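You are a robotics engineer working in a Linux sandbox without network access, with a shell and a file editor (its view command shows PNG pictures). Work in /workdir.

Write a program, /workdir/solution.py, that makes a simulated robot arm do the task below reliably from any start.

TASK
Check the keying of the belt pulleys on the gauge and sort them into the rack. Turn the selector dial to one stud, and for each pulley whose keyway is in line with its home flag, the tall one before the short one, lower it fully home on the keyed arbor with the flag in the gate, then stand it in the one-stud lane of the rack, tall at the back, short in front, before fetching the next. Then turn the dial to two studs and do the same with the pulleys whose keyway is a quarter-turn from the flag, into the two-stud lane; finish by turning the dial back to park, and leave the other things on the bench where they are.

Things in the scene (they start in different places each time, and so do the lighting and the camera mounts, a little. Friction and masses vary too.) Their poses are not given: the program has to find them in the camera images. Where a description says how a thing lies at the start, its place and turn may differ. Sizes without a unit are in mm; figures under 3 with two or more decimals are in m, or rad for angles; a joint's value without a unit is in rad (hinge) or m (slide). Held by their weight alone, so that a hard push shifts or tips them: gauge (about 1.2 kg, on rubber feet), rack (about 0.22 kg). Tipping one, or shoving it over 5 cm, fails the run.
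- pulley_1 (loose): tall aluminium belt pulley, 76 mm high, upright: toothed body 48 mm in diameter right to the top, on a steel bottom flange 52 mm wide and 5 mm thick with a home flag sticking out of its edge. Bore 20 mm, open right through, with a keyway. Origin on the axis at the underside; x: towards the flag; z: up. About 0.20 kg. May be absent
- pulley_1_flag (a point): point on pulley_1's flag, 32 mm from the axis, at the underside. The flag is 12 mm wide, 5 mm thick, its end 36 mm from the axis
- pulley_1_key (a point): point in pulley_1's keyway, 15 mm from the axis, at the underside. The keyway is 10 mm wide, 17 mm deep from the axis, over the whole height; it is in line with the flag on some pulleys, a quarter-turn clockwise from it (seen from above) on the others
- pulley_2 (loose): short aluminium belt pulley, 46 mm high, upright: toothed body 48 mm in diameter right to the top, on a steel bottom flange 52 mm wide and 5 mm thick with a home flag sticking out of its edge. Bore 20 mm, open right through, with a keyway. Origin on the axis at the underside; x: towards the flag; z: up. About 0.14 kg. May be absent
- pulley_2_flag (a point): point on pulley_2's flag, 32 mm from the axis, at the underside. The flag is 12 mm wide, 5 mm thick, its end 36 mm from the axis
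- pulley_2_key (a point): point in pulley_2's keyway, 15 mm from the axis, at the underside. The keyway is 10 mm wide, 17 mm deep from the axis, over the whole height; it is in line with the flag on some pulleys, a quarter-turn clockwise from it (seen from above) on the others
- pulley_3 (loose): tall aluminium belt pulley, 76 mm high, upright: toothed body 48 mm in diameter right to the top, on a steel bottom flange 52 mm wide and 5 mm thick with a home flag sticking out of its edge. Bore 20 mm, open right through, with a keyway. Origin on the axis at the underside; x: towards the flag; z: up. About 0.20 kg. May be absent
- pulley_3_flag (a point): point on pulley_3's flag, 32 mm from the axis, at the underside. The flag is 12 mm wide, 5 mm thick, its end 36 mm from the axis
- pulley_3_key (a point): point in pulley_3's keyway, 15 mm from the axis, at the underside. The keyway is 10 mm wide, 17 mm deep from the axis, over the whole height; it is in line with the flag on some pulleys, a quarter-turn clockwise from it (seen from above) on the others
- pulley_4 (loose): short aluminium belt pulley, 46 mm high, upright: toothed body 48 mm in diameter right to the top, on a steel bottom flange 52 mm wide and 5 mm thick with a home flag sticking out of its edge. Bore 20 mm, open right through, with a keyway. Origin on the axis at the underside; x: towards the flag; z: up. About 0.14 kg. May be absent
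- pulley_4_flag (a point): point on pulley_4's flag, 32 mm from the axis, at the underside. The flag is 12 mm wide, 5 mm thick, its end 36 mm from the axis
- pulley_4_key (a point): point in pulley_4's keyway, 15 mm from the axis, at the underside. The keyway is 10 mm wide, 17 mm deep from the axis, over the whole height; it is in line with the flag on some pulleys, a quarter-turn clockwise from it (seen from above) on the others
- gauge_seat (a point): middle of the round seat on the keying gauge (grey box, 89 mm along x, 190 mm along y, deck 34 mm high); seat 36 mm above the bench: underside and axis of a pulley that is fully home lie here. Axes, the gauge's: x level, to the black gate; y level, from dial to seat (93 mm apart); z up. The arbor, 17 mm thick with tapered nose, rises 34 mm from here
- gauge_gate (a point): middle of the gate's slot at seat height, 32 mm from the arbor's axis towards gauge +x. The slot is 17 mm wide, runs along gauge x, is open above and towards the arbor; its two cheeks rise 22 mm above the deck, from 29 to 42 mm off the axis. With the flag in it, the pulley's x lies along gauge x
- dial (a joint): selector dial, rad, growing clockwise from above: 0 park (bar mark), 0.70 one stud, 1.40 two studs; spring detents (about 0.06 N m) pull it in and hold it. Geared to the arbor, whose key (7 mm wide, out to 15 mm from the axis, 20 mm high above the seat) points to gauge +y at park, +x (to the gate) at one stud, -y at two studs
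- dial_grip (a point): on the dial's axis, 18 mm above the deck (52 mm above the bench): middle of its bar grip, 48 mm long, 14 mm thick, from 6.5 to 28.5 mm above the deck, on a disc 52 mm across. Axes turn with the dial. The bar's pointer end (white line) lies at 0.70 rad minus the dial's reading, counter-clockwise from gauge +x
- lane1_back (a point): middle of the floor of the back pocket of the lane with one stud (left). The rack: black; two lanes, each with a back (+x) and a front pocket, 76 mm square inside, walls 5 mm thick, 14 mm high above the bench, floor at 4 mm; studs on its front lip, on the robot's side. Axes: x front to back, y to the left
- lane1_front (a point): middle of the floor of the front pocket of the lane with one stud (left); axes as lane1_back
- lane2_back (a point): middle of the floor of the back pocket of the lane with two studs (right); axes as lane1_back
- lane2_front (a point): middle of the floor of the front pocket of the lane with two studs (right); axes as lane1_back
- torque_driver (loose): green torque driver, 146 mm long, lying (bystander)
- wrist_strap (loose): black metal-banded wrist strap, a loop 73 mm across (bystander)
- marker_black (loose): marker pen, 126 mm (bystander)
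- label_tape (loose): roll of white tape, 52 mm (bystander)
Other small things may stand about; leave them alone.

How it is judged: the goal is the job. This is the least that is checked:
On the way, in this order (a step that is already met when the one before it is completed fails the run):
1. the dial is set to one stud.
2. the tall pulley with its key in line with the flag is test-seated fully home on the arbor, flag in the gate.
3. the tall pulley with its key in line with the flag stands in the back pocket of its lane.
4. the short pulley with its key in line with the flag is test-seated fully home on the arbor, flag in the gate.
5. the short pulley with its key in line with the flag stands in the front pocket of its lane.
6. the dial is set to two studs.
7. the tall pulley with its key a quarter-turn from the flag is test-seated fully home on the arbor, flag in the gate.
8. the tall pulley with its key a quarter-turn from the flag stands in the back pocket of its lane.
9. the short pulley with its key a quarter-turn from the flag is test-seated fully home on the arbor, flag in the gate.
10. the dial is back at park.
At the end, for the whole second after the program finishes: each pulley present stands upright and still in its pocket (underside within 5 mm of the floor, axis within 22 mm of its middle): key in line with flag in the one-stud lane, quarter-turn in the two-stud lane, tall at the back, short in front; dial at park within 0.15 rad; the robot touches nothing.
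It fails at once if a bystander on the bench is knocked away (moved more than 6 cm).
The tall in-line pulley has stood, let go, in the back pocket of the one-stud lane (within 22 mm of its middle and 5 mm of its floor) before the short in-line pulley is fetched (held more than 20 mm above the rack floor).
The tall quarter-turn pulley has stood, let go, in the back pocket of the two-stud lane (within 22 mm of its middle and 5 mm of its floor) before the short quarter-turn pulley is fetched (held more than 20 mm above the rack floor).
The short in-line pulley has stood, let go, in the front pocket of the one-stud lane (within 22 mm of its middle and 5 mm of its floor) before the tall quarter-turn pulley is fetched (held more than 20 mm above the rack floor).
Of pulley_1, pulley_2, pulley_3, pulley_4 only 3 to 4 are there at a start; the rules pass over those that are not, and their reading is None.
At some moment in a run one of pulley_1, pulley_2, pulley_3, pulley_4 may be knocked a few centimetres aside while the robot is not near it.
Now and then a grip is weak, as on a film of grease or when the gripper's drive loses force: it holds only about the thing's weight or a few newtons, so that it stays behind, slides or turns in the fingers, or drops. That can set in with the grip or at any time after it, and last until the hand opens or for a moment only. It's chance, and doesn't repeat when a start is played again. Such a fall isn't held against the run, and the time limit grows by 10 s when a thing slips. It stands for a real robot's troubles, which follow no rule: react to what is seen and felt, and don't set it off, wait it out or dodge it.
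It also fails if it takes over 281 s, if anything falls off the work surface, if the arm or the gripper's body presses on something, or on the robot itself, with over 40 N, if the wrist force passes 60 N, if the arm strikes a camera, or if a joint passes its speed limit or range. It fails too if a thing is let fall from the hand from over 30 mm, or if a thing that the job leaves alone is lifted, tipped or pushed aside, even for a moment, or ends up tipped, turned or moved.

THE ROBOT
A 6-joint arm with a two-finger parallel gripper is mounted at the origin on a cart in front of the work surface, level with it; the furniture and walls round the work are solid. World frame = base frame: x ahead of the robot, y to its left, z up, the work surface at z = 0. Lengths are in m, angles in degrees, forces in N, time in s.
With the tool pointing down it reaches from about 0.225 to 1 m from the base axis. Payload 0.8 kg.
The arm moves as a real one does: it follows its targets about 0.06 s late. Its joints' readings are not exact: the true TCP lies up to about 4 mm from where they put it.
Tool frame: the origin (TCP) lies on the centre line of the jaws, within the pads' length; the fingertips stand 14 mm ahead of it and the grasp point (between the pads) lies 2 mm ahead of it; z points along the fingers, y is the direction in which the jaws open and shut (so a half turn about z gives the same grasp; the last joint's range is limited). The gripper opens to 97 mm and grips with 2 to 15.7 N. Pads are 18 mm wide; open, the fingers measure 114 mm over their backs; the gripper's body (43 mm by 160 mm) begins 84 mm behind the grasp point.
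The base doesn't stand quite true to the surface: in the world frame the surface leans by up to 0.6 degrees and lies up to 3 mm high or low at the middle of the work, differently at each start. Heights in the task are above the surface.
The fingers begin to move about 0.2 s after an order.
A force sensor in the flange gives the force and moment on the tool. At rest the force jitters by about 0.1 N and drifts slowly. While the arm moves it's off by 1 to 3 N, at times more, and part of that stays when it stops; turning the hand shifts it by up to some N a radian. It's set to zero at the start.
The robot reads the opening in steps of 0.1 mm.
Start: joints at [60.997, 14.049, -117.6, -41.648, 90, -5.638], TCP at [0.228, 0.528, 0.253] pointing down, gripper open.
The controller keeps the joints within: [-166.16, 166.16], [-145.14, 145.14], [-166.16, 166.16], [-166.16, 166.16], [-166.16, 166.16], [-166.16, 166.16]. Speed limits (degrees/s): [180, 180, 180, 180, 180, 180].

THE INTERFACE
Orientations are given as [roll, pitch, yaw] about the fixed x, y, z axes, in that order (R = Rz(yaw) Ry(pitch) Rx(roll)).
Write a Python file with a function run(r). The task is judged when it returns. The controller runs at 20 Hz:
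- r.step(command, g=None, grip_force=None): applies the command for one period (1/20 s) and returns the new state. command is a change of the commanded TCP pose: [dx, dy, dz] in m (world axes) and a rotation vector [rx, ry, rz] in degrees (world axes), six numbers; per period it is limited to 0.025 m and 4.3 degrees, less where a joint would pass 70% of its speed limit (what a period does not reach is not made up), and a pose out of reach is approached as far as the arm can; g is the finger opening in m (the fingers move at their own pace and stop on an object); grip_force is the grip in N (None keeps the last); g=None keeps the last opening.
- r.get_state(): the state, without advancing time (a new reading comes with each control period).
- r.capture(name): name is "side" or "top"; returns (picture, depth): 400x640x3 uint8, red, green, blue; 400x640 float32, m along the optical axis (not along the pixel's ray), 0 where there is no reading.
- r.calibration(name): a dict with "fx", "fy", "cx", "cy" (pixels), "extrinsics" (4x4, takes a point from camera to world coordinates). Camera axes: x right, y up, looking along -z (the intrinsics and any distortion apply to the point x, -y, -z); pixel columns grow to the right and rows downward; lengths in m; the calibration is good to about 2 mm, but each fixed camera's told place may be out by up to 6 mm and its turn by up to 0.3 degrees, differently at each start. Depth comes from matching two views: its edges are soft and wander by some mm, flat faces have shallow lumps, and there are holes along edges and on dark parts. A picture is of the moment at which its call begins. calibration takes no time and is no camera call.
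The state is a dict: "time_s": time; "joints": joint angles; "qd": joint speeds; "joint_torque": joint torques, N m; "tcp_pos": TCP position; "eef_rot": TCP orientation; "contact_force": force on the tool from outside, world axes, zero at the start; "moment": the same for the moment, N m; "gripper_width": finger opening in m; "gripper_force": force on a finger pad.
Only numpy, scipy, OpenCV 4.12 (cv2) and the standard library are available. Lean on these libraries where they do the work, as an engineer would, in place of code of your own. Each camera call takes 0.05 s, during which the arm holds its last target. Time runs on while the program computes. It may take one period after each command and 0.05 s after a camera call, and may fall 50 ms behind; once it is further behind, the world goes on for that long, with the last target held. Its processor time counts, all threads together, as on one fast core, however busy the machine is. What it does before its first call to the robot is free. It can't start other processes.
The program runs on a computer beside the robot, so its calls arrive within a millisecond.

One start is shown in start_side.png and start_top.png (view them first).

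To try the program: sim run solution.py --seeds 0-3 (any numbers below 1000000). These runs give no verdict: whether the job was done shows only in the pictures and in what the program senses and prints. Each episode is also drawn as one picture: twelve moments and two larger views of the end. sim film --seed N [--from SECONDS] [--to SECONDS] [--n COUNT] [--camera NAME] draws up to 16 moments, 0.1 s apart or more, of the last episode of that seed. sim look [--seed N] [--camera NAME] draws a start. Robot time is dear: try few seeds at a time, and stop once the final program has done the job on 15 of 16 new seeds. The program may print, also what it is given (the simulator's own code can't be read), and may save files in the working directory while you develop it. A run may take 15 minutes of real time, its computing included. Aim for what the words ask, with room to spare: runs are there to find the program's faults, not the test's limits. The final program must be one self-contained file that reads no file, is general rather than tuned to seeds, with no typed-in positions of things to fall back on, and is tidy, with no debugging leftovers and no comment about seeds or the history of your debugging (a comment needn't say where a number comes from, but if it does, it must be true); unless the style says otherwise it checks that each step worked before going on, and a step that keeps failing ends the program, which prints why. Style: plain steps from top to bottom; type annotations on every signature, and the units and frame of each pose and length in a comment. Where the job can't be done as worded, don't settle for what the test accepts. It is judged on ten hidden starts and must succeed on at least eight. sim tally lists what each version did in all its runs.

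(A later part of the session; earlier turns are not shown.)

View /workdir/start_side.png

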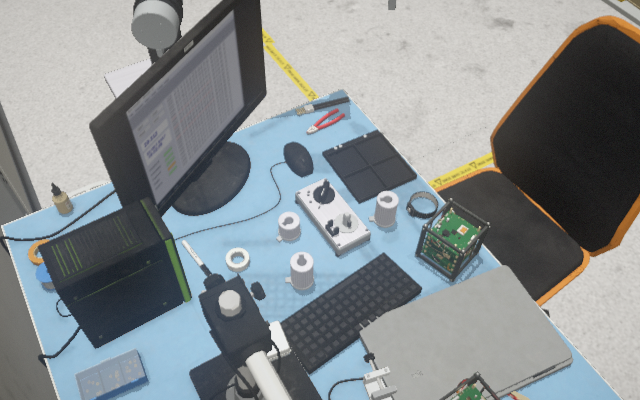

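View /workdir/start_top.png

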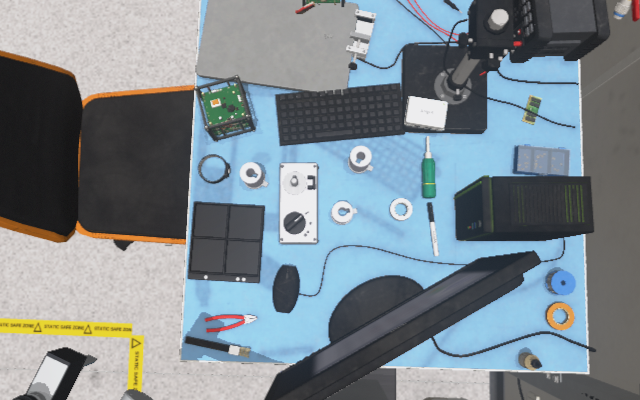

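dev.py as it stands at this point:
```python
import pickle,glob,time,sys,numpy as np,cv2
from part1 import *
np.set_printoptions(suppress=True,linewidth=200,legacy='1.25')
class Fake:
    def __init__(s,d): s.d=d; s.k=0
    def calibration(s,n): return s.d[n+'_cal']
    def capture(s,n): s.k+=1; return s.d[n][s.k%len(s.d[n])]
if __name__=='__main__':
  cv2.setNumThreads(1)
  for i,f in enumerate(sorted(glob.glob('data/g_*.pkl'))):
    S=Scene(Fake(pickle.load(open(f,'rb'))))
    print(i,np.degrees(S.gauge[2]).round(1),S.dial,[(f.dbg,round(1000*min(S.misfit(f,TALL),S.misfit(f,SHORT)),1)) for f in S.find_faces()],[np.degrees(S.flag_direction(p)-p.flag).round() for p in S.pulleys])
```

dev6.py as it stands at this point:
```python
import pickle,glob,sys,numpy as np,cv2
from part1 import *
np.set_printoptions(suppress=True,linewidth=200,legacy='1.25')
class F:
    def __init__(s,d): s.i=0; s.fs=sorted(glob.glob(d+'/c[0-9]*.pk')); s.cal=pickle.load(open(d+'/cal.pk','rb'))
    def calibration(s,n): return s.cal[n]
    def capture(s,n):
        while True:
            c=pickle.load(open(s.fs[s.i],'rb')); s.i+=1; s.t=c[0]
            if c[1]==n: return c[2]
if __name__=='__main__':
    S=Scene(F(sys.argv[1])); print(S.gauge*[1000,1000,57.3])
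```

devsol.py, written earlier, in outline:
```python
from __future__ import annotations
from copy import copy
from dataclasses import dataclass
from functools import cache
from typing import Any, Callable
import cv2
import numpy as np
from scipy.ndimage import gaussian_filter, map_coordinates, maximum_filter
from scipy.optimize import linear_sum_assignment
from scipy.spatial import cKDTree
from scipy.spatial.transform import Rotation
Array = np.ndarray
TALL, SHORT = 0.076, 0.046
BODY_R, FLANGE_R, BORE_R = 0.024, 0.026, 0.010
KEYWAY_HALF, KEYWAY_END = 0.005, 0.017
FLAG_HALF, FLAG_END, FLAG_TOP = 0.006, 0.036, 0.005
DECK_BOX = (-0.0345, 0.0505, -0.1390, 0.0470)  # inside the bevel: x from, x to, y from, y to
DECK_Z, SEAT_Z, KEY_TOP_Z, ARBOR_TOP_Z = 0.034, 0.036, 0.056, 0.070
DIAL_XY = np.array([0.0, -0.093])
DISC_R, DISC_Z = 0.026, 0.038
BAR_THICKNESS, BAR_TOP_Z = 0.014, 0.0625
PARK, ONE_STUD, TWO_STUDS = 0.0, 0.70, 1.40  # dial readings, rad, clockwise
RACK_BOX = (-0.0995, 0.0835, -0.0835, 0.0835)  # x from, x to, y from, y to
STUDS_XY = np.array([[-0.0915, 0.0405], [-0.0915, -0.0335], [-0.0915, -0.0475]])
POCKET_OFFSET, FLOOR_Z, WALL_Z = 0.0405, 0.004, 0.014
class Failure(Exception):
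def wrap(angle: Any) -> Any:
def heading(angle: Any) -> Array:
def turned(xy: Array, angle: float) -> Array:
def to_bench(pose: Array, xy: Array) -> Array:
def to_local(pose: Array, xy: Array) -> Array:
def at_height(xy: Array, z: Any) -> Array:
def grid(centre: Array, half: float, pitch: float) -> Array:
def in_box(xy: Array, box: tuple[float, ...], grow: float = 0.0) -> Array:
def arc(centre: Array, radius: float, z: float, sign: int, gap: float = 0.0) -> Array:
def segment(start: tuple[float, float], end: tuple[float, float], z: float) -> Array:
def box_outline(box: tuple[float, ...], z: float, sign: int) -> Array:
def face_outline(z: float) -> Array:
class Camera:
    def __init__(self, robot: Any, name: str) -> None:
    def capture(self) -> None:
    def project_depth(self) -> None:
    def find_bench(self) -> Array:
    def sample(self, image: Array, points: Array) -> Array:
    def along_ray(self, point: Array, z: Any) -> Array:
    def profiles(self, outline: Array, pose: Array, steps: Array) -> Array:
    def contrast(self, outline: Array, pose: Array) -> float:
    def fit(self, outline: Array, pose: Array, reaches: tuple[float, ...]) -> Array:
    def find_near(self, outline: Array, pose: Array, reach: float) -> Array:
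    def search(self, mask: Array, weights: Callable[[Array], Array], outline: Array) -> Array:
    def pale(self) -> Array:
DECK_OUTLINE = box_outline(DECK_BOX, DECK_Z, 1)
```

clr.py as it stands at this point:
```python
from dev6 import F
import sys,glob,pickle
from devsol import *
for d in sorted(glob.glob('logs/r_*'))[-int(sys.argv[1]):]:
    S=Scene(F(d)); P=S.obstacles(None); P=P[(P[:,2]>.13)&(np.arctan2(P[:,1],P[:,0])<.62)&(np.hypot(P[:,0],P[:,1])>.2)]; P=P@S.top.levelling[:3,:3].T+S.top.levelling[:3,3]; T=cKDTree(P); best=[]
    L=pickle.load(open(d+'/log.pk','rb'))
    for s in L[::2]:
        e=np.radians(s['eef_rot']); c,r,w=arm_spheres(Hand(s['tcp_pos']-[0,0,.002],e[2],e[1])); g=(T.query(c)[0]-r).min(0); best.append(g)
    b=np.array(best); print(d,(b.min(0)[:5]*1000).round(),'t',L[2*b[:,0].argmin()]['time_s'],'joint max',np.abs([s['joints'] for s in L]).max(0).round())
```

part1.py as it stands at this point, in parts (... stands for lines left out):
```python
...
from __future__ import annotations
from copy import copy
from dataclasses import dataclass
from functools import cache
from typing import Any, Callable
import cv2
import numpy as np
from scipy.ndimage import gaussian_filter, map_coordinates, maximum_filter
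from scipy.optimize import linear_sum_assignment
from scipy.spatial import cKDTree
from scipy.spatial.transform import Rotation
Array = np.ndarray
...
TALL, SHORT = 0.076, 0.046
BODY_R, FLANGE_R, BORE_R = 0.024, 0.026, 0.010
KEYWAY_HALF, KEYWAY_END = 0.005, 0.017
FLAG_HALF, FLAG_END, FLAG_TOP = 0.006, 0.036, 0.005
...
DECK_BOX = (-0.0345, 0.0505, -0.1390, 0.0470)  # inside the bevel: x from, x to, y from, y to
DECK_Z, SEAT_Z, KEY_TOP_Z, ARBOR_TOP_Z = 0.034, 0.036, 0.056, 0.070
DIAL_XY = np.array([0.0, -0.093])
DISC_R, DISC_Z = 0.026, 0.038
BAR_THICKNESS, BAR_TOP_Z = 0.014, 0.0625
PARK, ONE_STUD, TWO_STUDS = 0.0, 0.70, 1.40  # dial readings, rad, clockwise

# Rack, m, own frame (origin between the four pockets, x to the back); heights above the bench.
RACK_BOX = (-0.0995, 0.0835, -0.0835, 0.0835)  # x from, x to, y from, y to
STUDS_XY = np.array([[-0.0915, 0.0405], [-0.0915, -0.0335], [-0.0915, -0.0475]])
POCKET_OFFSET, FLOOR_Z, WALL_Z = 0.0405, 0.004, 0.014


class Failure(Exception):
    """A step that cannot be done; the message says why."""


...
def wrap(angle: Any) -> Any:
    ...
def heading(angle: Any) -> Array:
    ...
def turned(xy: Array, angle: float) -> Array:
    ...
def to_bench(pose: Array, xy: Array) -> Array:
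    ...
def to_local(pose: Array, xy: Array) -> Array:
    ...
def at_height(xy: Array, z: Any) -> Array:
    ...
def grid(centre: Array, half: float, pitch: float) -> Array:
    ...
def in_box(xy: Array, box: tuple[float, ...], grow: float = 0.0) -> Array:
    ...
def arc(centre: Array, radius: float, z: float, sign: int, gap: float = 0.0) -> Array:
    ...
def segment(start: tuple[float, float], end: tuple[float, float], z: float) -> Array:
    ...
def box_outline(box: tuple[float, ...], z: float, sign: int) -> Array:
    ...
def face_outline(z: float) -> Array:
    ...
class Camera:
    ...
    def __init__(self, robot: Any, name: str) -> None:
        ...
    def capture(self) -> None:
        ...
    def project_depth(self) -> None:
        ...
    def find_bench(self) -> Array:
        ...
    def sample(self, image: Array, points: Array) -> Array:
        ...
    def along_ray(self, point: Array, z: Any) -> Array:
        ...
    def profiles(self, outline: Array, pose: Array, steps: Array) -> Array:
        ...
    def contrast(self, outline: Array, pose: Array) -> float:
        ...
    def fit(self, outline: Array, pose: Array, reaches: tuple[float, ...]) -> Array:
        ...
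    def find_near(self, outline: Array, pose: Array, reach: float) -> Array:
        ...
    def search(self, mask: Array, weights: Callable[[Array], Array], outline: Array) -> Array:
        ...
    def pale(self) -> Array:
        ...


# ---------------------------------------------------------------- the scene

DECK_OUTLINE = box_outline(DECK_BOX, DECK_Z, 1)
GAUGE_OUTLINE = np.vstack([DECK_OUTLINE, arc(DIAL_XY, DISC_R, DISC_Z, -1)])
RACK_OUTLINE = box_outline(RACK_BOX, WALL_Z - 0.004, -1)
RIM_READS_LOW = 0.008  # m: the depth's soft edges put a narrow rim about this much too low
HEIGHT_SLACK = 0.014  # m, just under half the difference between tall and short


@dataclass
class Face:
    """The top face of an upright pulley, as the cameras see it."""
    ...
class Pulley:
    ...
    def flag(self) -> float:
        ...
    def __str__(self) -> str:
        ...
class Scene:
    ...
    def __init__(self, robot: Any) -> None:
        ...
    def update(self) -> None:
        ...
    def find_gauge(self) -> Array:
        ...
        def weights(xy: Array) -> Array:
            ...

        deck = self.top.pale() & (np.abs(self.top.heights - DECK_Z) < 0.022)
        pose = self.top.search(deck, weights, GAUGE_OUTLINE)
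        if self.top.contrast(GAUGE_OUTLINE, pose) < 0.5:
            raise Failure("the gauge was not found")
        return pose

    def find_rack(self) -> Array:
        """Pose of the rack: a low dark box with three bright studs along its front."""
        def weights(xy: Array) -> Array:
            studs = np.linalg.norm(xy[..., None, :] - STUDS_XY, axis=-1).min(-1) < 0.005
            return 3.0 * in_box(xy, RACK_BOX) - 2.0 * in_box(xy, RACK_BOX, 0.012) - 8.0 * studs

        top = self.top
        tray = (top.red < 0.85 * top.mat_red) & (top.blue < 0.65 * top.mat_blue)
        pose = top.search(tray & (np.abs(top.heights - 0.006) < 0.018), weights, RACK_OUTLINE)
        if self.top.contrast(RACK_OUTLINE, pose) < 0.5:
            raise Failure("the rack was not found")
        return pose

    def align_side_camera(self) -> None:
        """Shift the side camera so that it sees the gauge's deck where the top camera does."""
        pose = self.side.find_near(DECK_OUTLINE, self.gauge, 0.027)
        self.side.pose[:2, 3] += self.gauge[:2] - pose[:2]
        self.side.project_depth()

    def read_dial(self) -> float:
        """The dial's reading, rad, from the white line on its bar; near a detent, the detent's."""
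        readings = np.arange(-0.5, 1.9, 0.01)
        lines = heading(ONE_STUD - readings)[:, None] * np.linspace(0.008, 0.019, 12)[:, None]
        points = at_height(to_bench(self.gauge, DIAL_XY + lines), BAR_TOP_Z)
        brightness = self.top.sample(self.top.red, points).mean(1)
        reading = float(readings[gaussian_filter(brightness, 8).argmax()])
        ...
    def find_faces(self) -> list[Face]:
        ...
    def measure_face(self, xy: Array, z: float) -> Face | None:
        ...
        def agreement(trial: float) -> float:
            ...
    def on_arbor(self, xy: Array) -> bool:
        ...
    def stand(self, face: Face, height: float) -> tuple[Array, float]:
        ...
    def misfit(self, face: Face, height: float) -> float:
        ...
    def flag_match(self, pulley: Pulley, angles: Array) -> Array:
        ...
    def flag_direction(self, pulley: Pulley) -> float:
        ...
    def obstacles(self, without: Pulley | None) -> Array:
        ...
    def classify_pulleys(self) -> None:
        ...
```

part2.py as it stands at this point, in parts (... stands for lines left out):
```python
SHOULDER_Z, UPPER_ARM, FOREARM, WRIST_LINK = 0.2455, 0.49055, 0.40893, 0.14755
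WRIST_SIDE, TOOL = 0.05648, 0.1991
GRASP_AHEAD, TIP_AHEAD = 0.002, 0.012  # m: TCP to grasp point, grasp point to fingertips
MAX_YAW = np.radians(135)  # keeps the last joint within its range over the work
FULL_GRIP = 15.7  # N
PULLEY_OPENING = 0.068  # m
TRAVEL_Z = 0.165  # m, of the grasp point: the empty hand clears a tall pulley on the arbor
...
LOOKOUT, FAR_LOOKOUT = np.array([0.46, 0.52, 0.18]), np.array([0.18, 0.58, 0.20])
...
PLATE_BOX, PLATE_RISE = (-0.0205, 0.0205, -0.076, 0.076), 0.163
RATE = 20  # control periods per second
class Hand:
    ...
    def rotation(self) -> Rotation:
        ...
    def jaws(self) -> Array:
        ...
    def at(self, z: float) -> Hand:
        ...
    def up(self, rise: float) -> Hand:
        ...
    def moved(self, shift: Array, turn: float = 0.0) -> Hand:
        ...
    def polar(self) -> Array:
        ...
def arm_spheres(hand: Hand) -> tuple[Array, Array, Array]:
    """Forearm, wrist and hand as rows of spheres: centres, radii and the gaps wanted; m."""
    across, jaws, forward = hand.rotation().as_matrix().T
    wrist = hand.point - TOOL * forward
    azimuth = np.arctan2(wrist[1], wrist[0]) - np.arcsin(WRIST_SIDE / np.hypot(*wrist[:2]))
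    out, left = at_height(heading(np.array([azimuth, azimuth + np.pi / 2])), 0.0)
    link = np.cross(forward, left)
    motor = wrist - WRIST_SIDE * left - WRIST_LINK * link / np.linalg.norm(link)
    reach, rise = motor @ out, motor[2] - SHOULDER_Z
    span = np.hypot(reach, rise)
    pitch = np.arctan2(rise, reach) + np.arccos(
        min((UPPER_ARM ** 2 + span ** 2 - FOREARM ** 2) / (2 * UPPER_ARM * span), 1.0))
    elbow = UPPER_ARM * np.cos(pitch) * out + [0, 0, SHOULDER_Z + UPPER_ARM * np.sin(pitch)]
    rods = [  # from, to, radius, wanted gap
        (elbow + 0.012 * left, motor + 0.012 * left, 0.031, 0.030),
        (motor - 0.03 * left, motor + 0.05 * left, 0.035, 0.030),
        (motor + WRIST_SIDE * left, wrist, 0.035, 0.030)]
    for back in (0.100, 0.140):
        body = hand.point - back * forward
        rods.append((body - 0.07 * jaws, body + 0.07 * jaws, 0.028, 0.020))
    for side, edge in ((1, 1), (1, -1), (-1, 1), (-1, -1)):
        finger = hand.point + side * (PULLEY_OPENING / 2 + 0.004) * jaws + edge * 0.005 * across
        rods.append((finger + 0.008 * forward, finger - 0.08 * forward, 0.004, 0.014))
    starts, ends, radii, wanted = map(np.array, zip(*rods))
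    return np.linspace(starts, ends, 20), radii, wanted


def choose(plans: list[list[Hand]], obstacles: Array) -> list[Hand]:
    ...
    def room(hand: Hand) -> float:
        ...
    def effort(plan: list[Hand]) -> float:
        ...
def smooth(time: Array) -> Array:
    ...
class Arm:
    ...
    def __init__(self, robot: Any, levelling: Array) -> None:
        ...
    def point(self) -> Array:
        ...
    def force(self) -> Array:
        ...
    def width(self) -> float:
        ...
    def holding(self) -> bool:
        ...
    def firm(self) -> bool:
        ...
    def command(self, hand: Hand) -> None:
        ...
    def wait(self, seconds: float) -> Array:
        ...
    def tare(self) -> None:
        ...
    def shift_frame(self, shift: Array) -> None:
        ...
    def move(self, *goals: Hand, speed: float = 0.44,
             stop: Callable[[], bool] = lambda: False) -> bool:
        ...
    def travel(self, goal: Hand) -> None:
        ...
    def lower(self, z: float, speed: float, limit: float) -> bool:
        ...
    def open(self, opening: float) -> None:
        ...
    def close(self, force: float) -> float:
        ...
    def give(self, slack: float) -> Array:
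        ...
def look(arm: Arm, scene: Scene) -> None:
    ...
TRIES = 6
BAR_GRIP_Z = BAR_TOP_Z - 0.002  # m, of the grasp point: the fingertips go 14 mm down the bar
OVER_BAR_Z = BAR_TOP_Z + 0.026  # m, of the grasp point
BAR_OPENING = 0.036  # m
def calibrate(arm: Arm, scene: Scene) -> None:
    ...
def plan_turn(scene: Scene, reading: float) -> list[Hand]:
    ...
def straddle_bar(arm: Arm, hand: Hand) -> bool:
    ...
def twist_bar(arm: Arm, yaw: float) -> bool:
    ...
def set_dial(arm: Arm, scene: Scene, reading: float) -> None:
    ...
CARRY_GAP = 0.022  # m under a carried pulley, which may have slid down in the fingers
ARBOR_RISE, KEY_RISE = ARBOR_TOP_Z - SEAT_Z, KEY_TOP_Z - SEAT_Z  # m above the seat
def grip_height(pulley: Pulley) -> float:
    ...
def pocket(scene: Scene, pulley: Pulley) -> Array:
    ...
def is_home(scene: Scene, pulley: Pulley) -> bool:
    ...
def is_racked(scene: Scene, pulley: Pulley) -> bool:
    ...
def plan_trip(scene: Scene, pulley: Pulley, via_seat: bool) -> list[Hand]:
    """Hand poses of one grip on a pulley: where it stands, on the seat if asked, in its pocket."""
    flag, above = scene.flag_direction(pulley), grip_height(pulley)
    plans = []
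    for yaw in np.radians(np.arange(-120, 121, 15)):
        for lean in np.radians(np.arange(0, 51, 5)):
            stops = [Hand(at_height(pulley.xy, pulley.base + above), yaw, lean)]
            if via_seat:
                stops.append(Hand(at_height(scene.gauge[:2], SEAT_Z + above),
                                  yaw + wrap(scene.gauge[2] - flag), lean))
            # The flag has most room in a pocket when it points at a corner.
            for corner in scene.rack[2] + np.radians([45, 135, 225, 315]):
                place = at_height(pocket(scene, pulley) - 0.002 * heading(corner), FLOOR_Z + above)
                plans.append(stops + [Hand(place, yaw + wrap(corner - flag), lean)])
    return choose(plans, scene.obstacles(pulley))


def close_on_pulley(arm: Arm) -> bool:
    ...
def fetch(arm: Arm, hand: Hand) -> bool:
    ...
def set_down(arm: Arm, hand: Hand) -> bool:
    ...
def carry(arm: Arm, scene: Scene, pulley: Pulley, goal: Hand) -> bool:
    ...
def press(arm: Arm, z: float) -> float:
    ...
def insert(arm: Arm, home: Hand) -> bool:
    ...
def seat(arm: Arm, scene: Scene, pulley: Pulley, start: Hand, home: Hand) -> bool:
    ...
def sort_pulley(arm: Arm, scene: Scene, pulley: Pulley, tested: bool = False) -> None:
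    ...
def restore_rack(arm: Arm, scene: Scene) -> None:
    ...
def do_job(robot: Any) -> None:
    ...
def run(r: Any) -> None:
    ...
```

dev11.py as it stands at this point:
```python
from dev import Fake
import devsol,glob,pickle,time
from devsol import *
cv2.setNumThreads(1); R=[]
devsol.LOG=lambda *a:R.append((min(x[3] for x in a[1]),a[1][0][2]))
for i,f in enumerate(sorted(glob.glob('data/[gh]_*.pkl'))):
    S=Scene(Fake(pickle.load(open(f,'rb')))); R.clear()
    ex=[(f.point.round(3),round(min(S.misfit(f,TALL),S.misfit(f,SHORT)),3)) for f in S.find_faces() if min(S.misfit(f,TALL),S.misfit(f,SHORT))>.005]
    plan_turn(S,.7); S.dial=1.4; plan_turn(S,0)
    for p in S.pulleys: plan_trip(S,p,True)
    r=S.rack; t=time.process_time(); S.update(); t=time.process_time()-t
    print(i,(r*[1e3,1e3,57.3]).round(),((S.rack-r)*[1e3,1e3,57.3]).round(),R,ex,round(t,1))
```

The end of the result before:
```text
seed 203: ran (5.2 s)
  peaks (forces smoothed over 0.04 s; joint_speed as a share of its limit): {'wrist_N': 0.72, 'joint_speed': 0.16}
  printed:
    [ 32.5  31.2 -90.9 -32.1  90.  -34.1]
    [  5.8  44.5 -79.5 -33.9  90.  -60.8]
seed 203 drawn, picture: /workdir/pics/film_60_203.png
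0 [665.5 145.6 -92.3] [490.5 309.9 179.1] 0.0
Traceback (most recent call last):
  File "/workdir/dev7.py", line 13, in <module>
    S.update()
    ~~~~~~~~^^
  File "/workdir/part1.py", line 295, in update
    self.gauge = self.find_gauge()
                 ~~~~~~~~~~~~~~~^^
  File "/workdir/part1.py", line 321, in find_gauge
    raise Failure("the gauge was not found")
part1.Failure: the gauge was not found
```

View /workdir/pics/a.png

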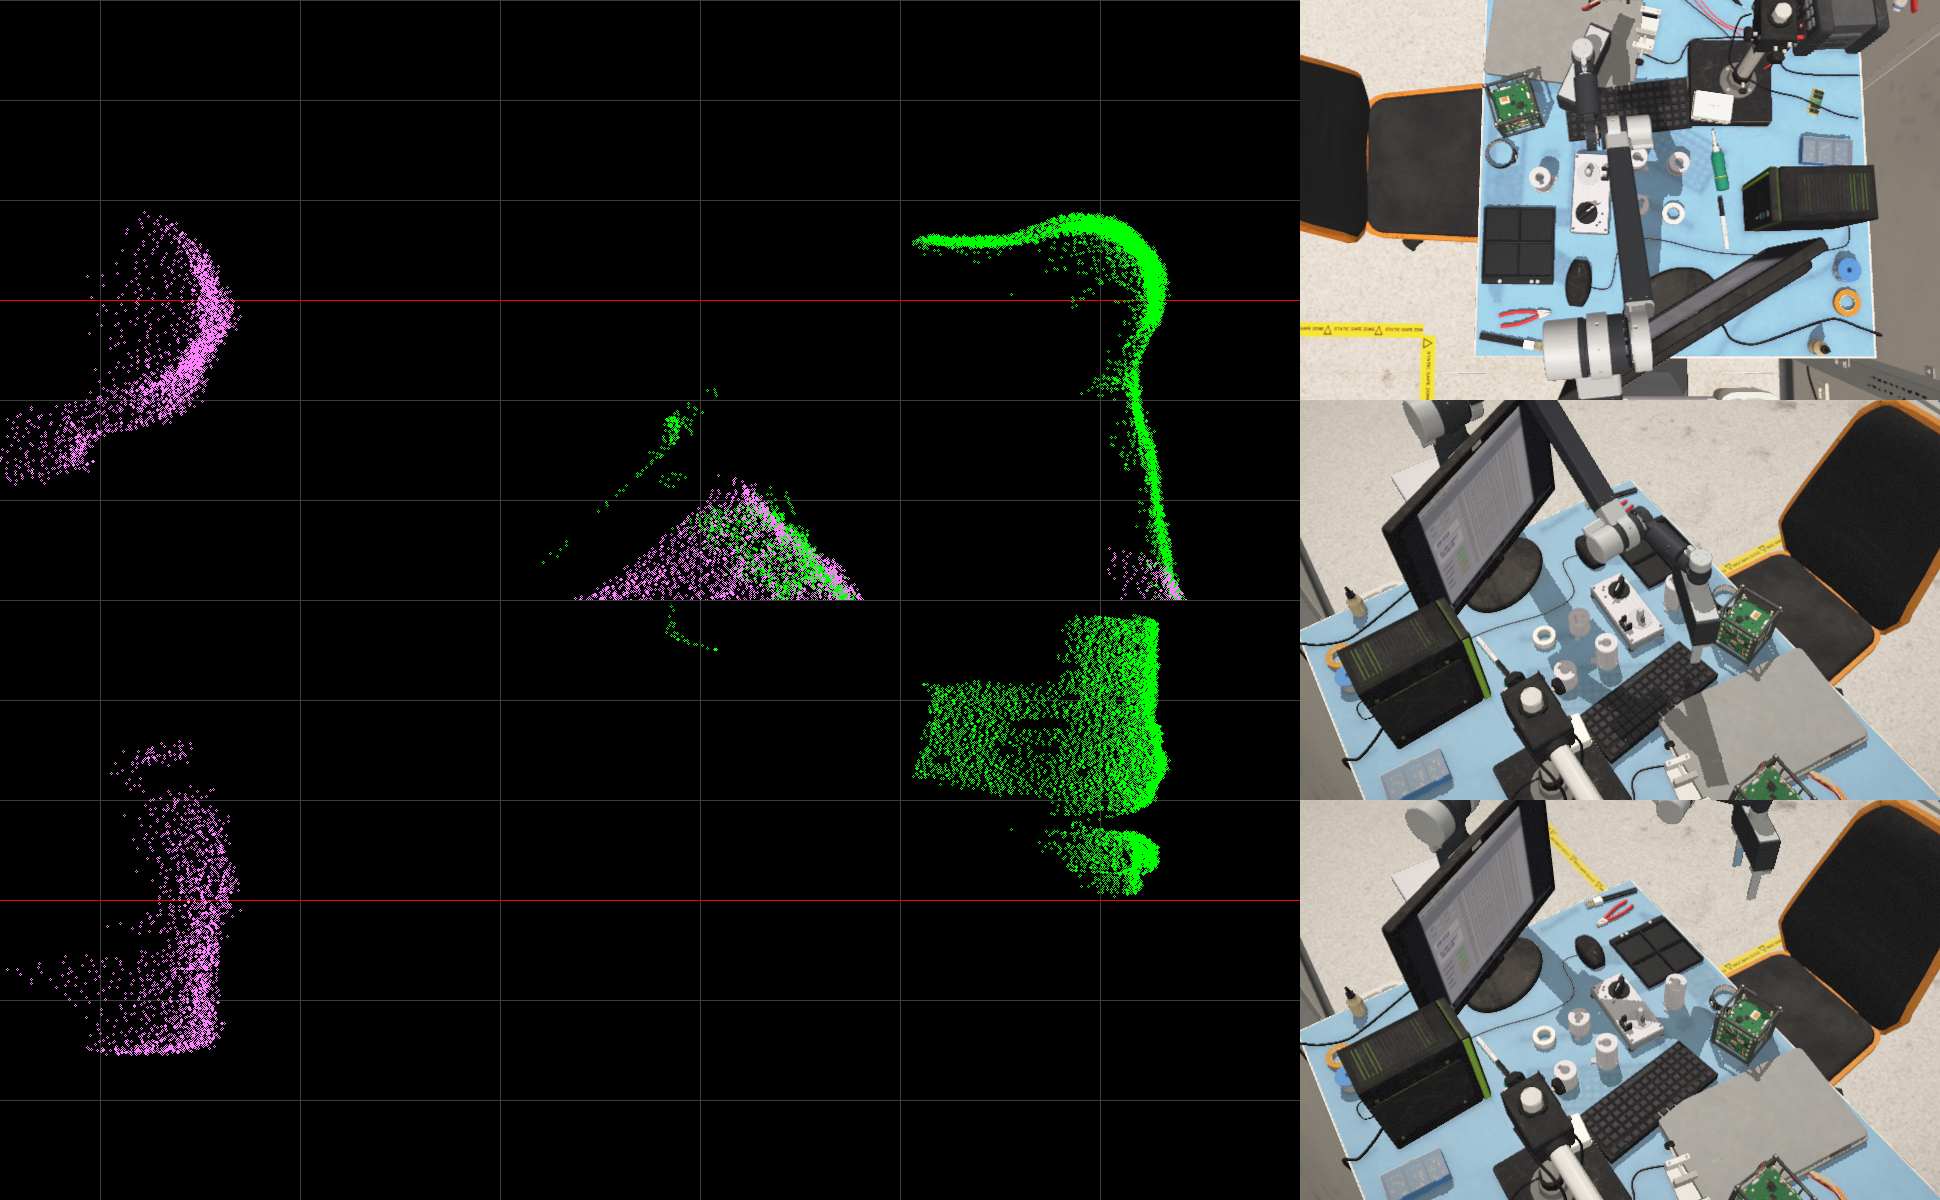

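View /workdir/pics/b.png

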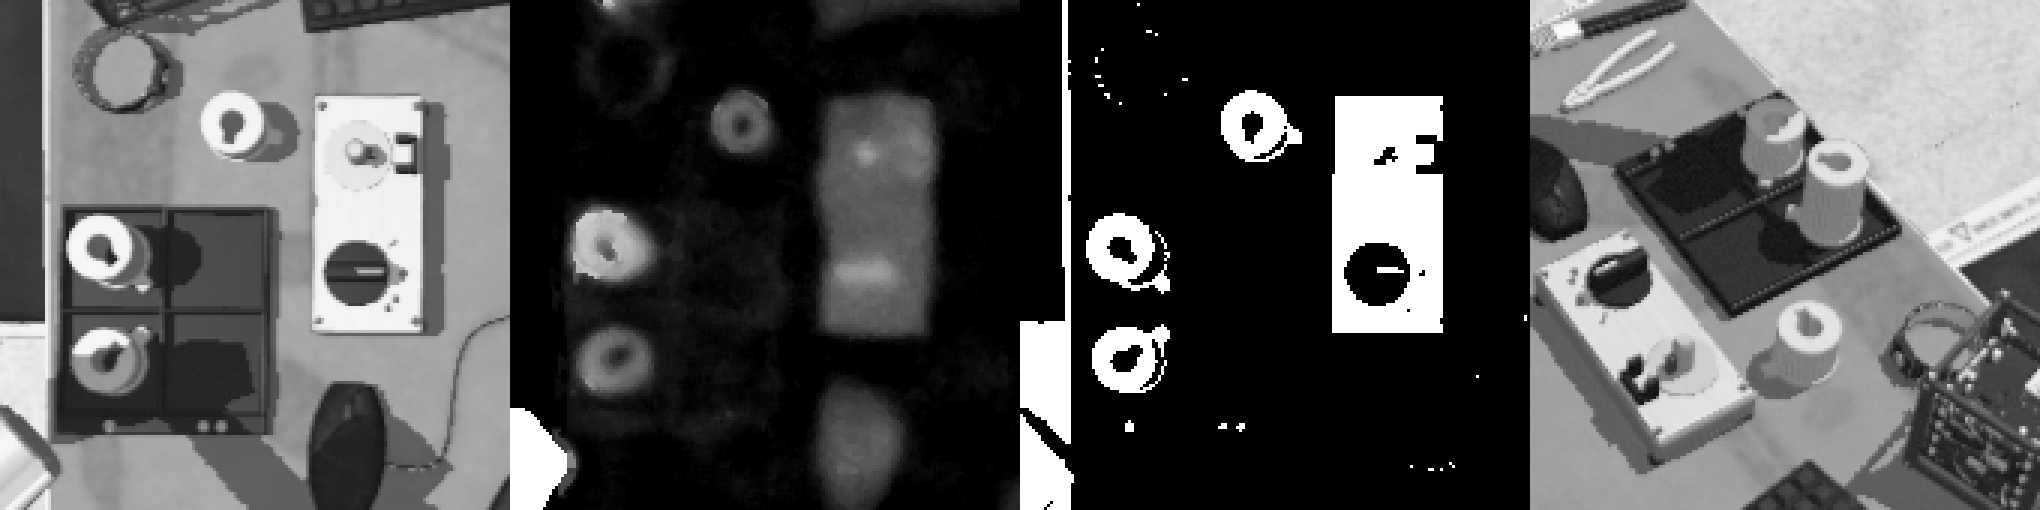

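```bash
cd /workdir; export OPENBLAS_NUM_THREADS=1; python3 - <<'E'
s=open('part1.py').read()
a=s.index("    def find_rack("); b=s.index("    def align_side_camera(")
s=s[:a]+'''    def find_rack(self) -> Array:
        """Pose of the rack: a low dark box with three bright studs along its front."""
        def weights(xy: Array) -> Array:
            return 3.0 * in_box(xy, RACK_BOX) - 2.0 * in_box(xy, RACK_BOX, 0.012)

        top = self.top
        tray = (top.red < 0.85 * top.mat_red) & (top.blue < 0.65 * top.mat_blue)
        box = top.search(tray & (np.abs(top.heights - 0.006) < 0.018), weights, RACK_OUTLINE)

        # The box is nearly square, so the studs decide which side is the front.
        offset = np.array([np.mean(RACK_BOX[:2]), 0.0])
        middle = to_bench(box, offset)
        poses = [top.find_near(RACK_OUTLINE, np.r_[middle - turned(offset, yaw), yaw], 0.012)
                 for yaw in wrap(box[2] + np.radians([0, 90, 180, 270]))]
        pose = max(poses, key=lambda trial: top.contrast(STUDS_OUTLINE, trial))
        LOG("rack", [round(top.contrast(STUDS_OUTLINE, p), 2) for p in poses], round(top.contrast(RACK_OUTLINE, pose), 2))
        if top.contrast(RACK_OUTLINE, pose) < 0.5 or top.contrast(STUDS_OUTLINE, pose) < 0.4:
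            raise Failure("the rack was not found")
        return pose

'''+s[b:]
s=s.replace("RIM_READS_LOW = ","STUDS_OUTLINE = np.vstack([arc(stud, STUD_R, STUD_Z, 1) for stud in STUDS_XY])\nRIM_READS_LOW = ",1)
s=s.replace("POCKET_OFFSET, FLOOR_Z","STUD_R, STUD_Z = 0.0045, 0.016\nPOCKET_OFFSET, FLOOR_Z")
open('part1.py','w').write(s)
s=open('part2.py').read()
s=s.replace('''    elbow = UPPER_ARM * np.cos(pitch) * out + [0, 0, SHOULDER_Z + UPPER_ARM * np.sin(pitch)]
''','''    upper_arm = UPPER_ARM * (np.cos(pitch) * out + [0, 0, np.sin(pitch)])
    elbow = upper_arm + [0, 0, SHOULDER_Z]
''')
s=s.replace('''    for back in (0.100, 0.140):''','''    for side in (0.068, 0.097):
        rods.append((elbow + side * left - 0.6 * upper_arm, elbow + side * left, 0.033, 0.022))
    for back in (0.100, 0.140):''')
s=s.replace('"""Forearm, wrist and hand as rows','"""The arm and the hand as rows')
s=s.replace("np.arange(-120, 121, 15)","np.arange(-90, 91, 15)")
open('part2.py','w').write(s)
E
cat part1.py part2.py tail.py > devsol.py
cat > dev11.py <<'E'
import glob,pickle,time,sys
from dev import Fake
from dev6 import F
import devsol
from devsol import *
cv2.setNumThreads(1); R=[]
def L(*a): R.append(a[1:] if a[0]=='rack' else (min(x[3] for x in a[1]),a[1][0][1],a[1][0][2]))
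devsol.LOG=L
src=[F(d) for d in sorted(glob.glob('logs/r_*'))[-4:]]+[Fake(pickle.load(open(f,'rb'))) for f in sorted(glob.glob('data/[gh]_*.pkl'))]
for i,f in enumerate(src):
    R.clear(); S=Scene(f)
    plan_turn(S,.7); S.dial=1.4; plan_turn(S,0)
    for p in S.pulleys: plan_trip(S,p,True)
    print(i,(S.rack*[1e3,1e3,57.3]).round(),str(R).replace(' ',''))
S=Scene(src[2]); p=[p for p in S.pulleys if p.height==SHORT and p.quarter][0]; O=S.obstacles(None); O=O[(O[:,2]>.1)]; S.obstacles=lambda w:O; S.flag_direction=lambda p:-np.pi/2
for x in np.arange(.76,.50,-.04):
    row=[]
    for y in np.arange(.08,-.17,-.04):
        p.xy=np.array([x,y])
        try: plan_trip(S,p,True); row.append(R[-1])
        except Failure: row.append(None)
    print(round(x,2),row)
E
python3 dev11.py
```

```text
0 [526. 299.  -2.] [([-0.26,-0.24,1.0,0.06],0.91),(1.0,-54,0),(1.0,45,0),(1.0,-15,20),(1.0,-30,0),(1.0,0,5),(1.0,0,0)]
1 [514. 297.   4.] [([-0.27,0.02,0.99,0.02],0.91),(0.95,-47,-15),(0.95,-128,-15),(1.0,0,5),(1.0,-30,0),(1.0,0,15),(1.0,-15,0)]
2 [507. 310.  -1.] [([-0.17,-0.19,0.94,0.25],0.82),(1.0,-52,0),(1.0,48,0),(1.0,-15,15),(1.0,0,0),(1.0,0,10),(1.0,0,0)]
3 [516. 295.  -0.] [([0.99,0.14,-0.28,-0.29],0.92),(0.76,-46,0),(0.76,-126,0),(1.0,0,20),(0.94,-45,20),(1.0,0,0),(1.0,0,0)]
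4 [510. 301.  -3.] [([1.0,-0.11,-0.2,0.04],0.91),(0.96,-49,-10),(0.96,-129,-10),(1.0,-15,10),(0.82,-30,0),(1.0,0,5),(1.0,0,0)]
5 [486. 305.  -1.] [([0.99,-0.04,-0.25,-0.16],0.93),(1.0,-46,0),(1.0,-126,0),(1.0,15,20),(1.0,-30,0),(1.0,15,10),(1.0,0,0)]
6 [499. 293.  -2.] [([0.99,0.11,-0.13,-0.1],0.89),(0.96,-49,-15),(0.96,-129,-15),(1.0,0,10),(0.99,-15,0),(1.0,0,5),(1.0,0,0)]
7 [533. 304.  -2.] [([1.0,-0.24,-0.26,-0.05],0.82),(0.9,-52,0),(0.9,48,0),(0.99,15,15),(1.0,-30,0),(1.0,-15,0),(1.0,0,0)]
8 [503. 302.  -1.] [([1.0,0.26,-0.25,-0.32],0.95),(1.0,-49,0),(1.0,-129,0),(1.0,15,15),(1.0,-15,5),(1.0,0,5),(1.0,-45,0)]
9 [502. 296.  -2.] [([1.0,0.13,-0.24,-0.14],0.93),(1.0,-54,0),(1.0,46,0),(0.99,-15,15),(1.0,-15,0),(1.0,0,10),(1.0,0,0)]
10 [505. 300.  -3.] [([1.0,0.21,-0.2,-0.3],0.9),(0.87,-54,-20),(0.87,46,20),(1.0,0,25),(1.0,0,5),(1.0,0,0)]
11 [493. 296.  -1.] [([0.99,0.14,-0.06,0.01],0.91),(1.0,-51,0),(1.0,49,0),(1.0,0,10),(1.0,-15,10),(0.89,-15,0),(1.0,0,5)]
12 [529. 305.   3.] [([1.0,0.26,-0.29,-0.3],0.95),(1.0,-48,0),(1.0,-128,0),(1.0,0,10),(1.0,-30,0),(1.0,30,5),(1.0,0,0)]
13 [511. 294.   3.] [([-0.27,-0.28,1.0,0.24],0.95),(1.0,-48,0),(1.0,-128,0),(1.0,15,15),(1.0,0,0),(1.0,0,0),(1.0,0,0)]
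14 [526. 305.   2.] [([0.99,0.23,-0.17,-0.25],0.88),(1.0,-47,0),(1.0,-127,0),(1.0,-15,20),(1.0,-15,0),(1.0,0,10),(1.0,0,0)]
15 [516. 297.  -1.] [([-0.27,0.22,0.96,-0.24],0.82),(0.86,-54,0),(0.86,46,0),(1.0,0,15),(1.0,-15,0),(1.0,0,0)]
16 [503. 304.  -4.] [([0.99,0.22,-0.19,-0.31],0.87),(1.0,-52,0),(1.0,48,0),(1.0,0,10),(1.0,-15,5),(1.0,0,10),(1.0,-15,0)]
17 [528. 301.  -3.] [([-0.26,-0.17,1.0,0.09],0.92),(1.0,-53,0),(1.0,46,0),(1.0,0,20),(1.0,-15,0),(1.0,-15,0),(1.0,0,5)]
18 [531. 300.   3.] [([0.99,-0.02,-0.24,0.01],0.86),(0.71,-51,-20),(0.71,49,20),(1.0,0,15),(1.0,0,0),(1.0,0,0),(1.0,-15,0)]
19 [508. 302.  -1.] [([1.0,0.2,-0.24,-0.27],0.94),(1.0,-49,0),(1.0,-129,0),(0.99,-15,10),(1.0,0,15),(1.0,-15,5),(1.0,-15,0)]
20 [516. 310.  -3.] [([-0.2,-0.02,1.0,0.14],0.93),(1.0,-50,0),(1.0,49,0),(1.0,0,15),(1.0,0,0),(1.0,0,10),(1.0,0,5)]
21 [527. 290.   3.] [([-0.31,-0.27,0.99,0.22],0.89),(1.0,-54,0),(1.0,46,0),(1.0,0,15),(1.0,-30,0),(1.0,-15,0),(1.0,0,5)]
22 [475. 302.  -0.] [([1.0,0.25,-0.14,-0.26],0.94),(1.0,-50,0),(1.0,50,0),(1.0,0,25),(1.0,0,0),(1.0,0,0)]
23 [505. 307.  -0.] [([1.0,-0.05,-0.25,0.06],0.94),(0.82,-50,0),(0.82,50,0),(1.0,0,20),(1.0,0,0),(1.0,-15,0)]
24 [506. 295.   0.] [([1.0,0.26,-0.29,-0.32],0.92),(1.0,-46,0),(1.0,-127,0),(1.0,0,10),(1.0,-30,0),(1.0,0,5),(0.98,-75,5)]
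25 [492. 295.  -1.] [([1.0,-0.17,-0.15,0.16],0.86),(1.0,-47,0),(1.0,-127,0),(1.0,0,10),(1.0,-30,0),(1.0,-15,5)]
26 [523. 290.   3.] [([-0.3,0.07,1.0,0.0],0.89),(1.0,-53,0),(1.0,47,0),(1.0,0,15),(1.0,-45,0),(1.0,-30,10),(1.0,0,0)]
27 [523. 290.   1.] [([1.0,0.19,-0.34,-0.33],0.91),(0.98,-52,-5),(0.98,48,5),(1.0,0,15),(1.0,-30,0),(1.0,0,0)]
28 [519. 299.  -1.] [([0.99,0.15,-0.22,-0.26],0.86),(1.0,-47,0),(1.0,-128,0),(1.0,0,5),(1.0,0,0),(1.0,0,5),(1.0,0,0)]
29 [557. 292.   2.] [([1.0,-0.06,-0.14,-0.11],0.89),(1.0,-48,0),(1.0,-128,0),(1.0,0,15),(1.0,0,0),(1.0,0,5)]
30 [553. 302.  -2.] [([-0.28,0.17,1.0,-0.16],0.88),(0.93,-54,-20),(0.93,46,20),(1.0,0,15),(1.0,0,0),(1.0,0,0)]
31 [509. 303.   0.] [([1.0,0.22,-0.17,-0.26],0.9),(0.83,-48,0),(0.83,-129,0),(0.99,15,20),(1.0,0,0),(1.0,0,0)]
32 [479. 294.   2.] [([-0.16,0.09,1.0,0.01],0.94),(1.0,-53,0),(1.0,47,0),(1.0,-15,15),(1.0,0,10),(1.0,0,0),(1.0,-15,0)]
33 [548. 292.   3.] [([-0.26,-0.01,1.0,0.01],0.92),(0.96,-46,0),(0.96,-126,0),(1.0,0,15),(1.0,0,5),(1.0,0,0)]
34 [496. 303.  -2.] [([-0.18,-0.05,1.0,-0.05],0.92),(1.0,-53,0),(1.0,47,0),(0.96,0,20),(1.0,-15,5),(1.0,0,0),(1.0,0,0)]
35 [505. 307.   3.] [([1.0,-0.13,-0.17,0.28],0.87),(0.76,-47,-20),(0.76,-127,-20),(1.0,15,15),(1.0,-45,0),(1.0,-45,0),(0.98,0,0)]
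36 [487. 297.  -3.] [([-0.2,-0.1,0.99,0.03],0.89),(1.0,-52,0),(1.0,47,0),(0.99,30,10),(1.0,-45,10),(1.0,0,0),(0.98,-15,0)]
37 [500. 306.  -1.] [([1.0,0.2,-0.31,-0.27],0.89),(1.0,-54,0),(1.0,46,0),(1.0,15,15),(1.0,0,5),(1.0,-45,5)]
38 [515. 291.  -1.] [([1.0,0.2,-0.31,-0.25],0.93),(1.0,-48,0),(1.0,-129,0),(1.0,0,20),(1.0,-15,0),(1.0,0,5),(1.0,0,0)]
39 [498. 298.  -3.] [([1.0,0.24,-0.17,-0.35],0.86),(1.0,-52,0),(1.0,47,0),(1.0,0,15),(1.0,0,0),(0.96,-60,10)]
40 [514. 295.  -1.] [([0.99,0.21,-0.18,-0.25],0.88),(0.98,-49,0),(0.98,-130,0),(1.0,0,15),(1.0,-30,0),(1.0,-15,0),(1.0,0,5)]
41 [522. 309.   2.] [([1.0,0.07,-0.25,-0.37],0.79),(1.0,-51,0),(1.0,49,0),(0.99,30,10),(1.0,-30,0),(1.0,-15,0),(1.0,-15,5)]
Traceback (most recent call last):
  File "/workdir/dev11.py", line 15, in <module>
    S=Scene(src[2]); p=[p for p in S.pulleys if p.height==SHORT and p.quarter][0]; O=S.obstacles(None); O=O[(O[:,2]>.1)]; S.obstacles=lambda w:O; S.flag_direction=lambda p:-np.pi/2
  File "/workdir/devsol.py", line 279, in __init__
    self.gauge = self.find_gauge()  # pose
                 ~~~~~~~~~~~~~~~^^
  File "/workdir/devsol.py", line 323, in find_gauge
    raise Failure("the gauge was not found")
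devsol.Failure: the gauge was not found
```

```bash
cd /workdir; export OPENBLAS_NUM_THREADS=1; cat > dev12.py <<'E'
from dev6 import F
import devsol
from devsol import *
R=[]
def L(*a): R.append(a[1:] if a[0]=='rack' else (min(x[3] for x in a[1]),a[1][0][1],a[1][0][2]))
devsol.LOG=L
S=Scene(F('logs/r_1799233727172')); p=[p for p in S.pulleys if p.height==SHORT and p.quarter][0]; O=S.obstacles(None); O=O[(O[:,2]>.1)]; S.obstacles=lambda w:O; S.flag_direction=lambda p:-np.pi/2
c,r,w=arm_spheres(Hand(np.array([.651,-.073,.066]),np.radians(120),np.radians(40))); print(((cKDTree(O).query(c)[0]-r).min(0)*1000).round())
print(np.arange(.08,-.17,-.04))
for x in np.arange(.76,.50,-.04):
    row=[]
    for y in np.arange(.08,-.17,-.04):
        p.xy=np.array([x,y])
        try: plan_trip(S,p,True); row.append(R[-1])
        except Failure: row.append(None)
    print(round(x,2),row)
E
python3 dev12.py; sed -i 's/^for d in sorted/import devsol; devsol.LOG=lambda *a:0\nfor d in sorted/; s/\[:5\]/[:7]/' clr.py; python3 clr.py 8
```

```text
[ 24.  43.  92.  16.   3. 133. 136. 173. 166. 129. 120.]
[ 0.08  0.04  0.   -0.04 -0.08 -0.12 -0.16]
0.76 [(0.32, 0, 0), (0.33, 0, 0), (0.62, -90, 20), (0.7, -75, 10), (0.7, 0, 0), (0.7, 45, 5), (0.47, 75, 15)]
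0.72 [(0.92, 0, 0), (0.9, 0, 0), (0.99, -45, 5), (1.0, 0, 5), (1.0, 0, 5), (1.0, 30, 10), (0.91, 60, 20)]
0.68 [(1.0, 0, 5), (1.0, 0, 5), (1.0, 0, 5), (1.0, 0, 5), (1.0, 15, 10), (1.0, 15, 20), (1.0, 45, 25)]
0.64 [(1.0, 0, 5), (1.0, 0, 5), (1.0, 0, 5), (1.0, 30, 10), (1.0, 15, 20), (1.0, 15, 25), (1.0, 45, 35)]
0.6 [(1.0, 0, 5), (1.0, 0, 10), (1.0, 0, 15), (1.0, 15, 20), (1.0, 30, 25), (1.0, 45, 35), (0.8, 45, 40)]
0.56 [(1.0, 0, 15), (1.0, 0, 20), (1.0, 0, 25), (1.0, 15, 30), (1.0, 45, 35), (0.8, 45, 40), (0.37, 45, 45)]
0.52 [(1.0, 15, 20), (1.0, 0, 30), (1.0, 45, 35), (0.87, 30, 35), (0.65, 45, 40), (0.37, 45, 45), None]
logs/r_1799233022866 [32. 61. 77. 35. 22. 79. 79.] t 80.275 joint max [ 61.  46. 128.  73.  93. 137.]
logs/r_1799233023145 [ 18.  44.  72.  46.  35. 121. 122.] t 7.25 joint max [ 61.  44. 130.  82.  90. 111.]
logs/r_1799233023465 [22. 48. 77. 36. 31. 86. 89.] t 10.5083 joint max [ 61.  45. 128.  77.  96. 118.]
logs/r_1799233023559 [21. 56. 73. 35. 27. 66. 67.] t 10.7167 joint max [ 61.  46. 128.  74. 100. 134.]
logs/r_1799233726844 [27. 43. 75. 36. 33. 63. 68.] t 84.7167 joint max [ 61.  46. 129.  78. 109. 116.]
logs/r_1799233726966 [12. 37. 67. 32. 31. 61. 65.] t 7.6083 joint max [ 61.  46. 130.  85.  96. 138.]
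logs/r_1799233727172 [ 13.  37.  71.  17.   4. 130. 133.] t 107.6083 joint max [ 61.  51. 128. 104. 104. 130.]
logs/r_1799233729035 [19. 47. 72. 36. 29. 67. 65.] t 91.6417 joint max [ 61.  44. 130.  90.  97. 143.]
```

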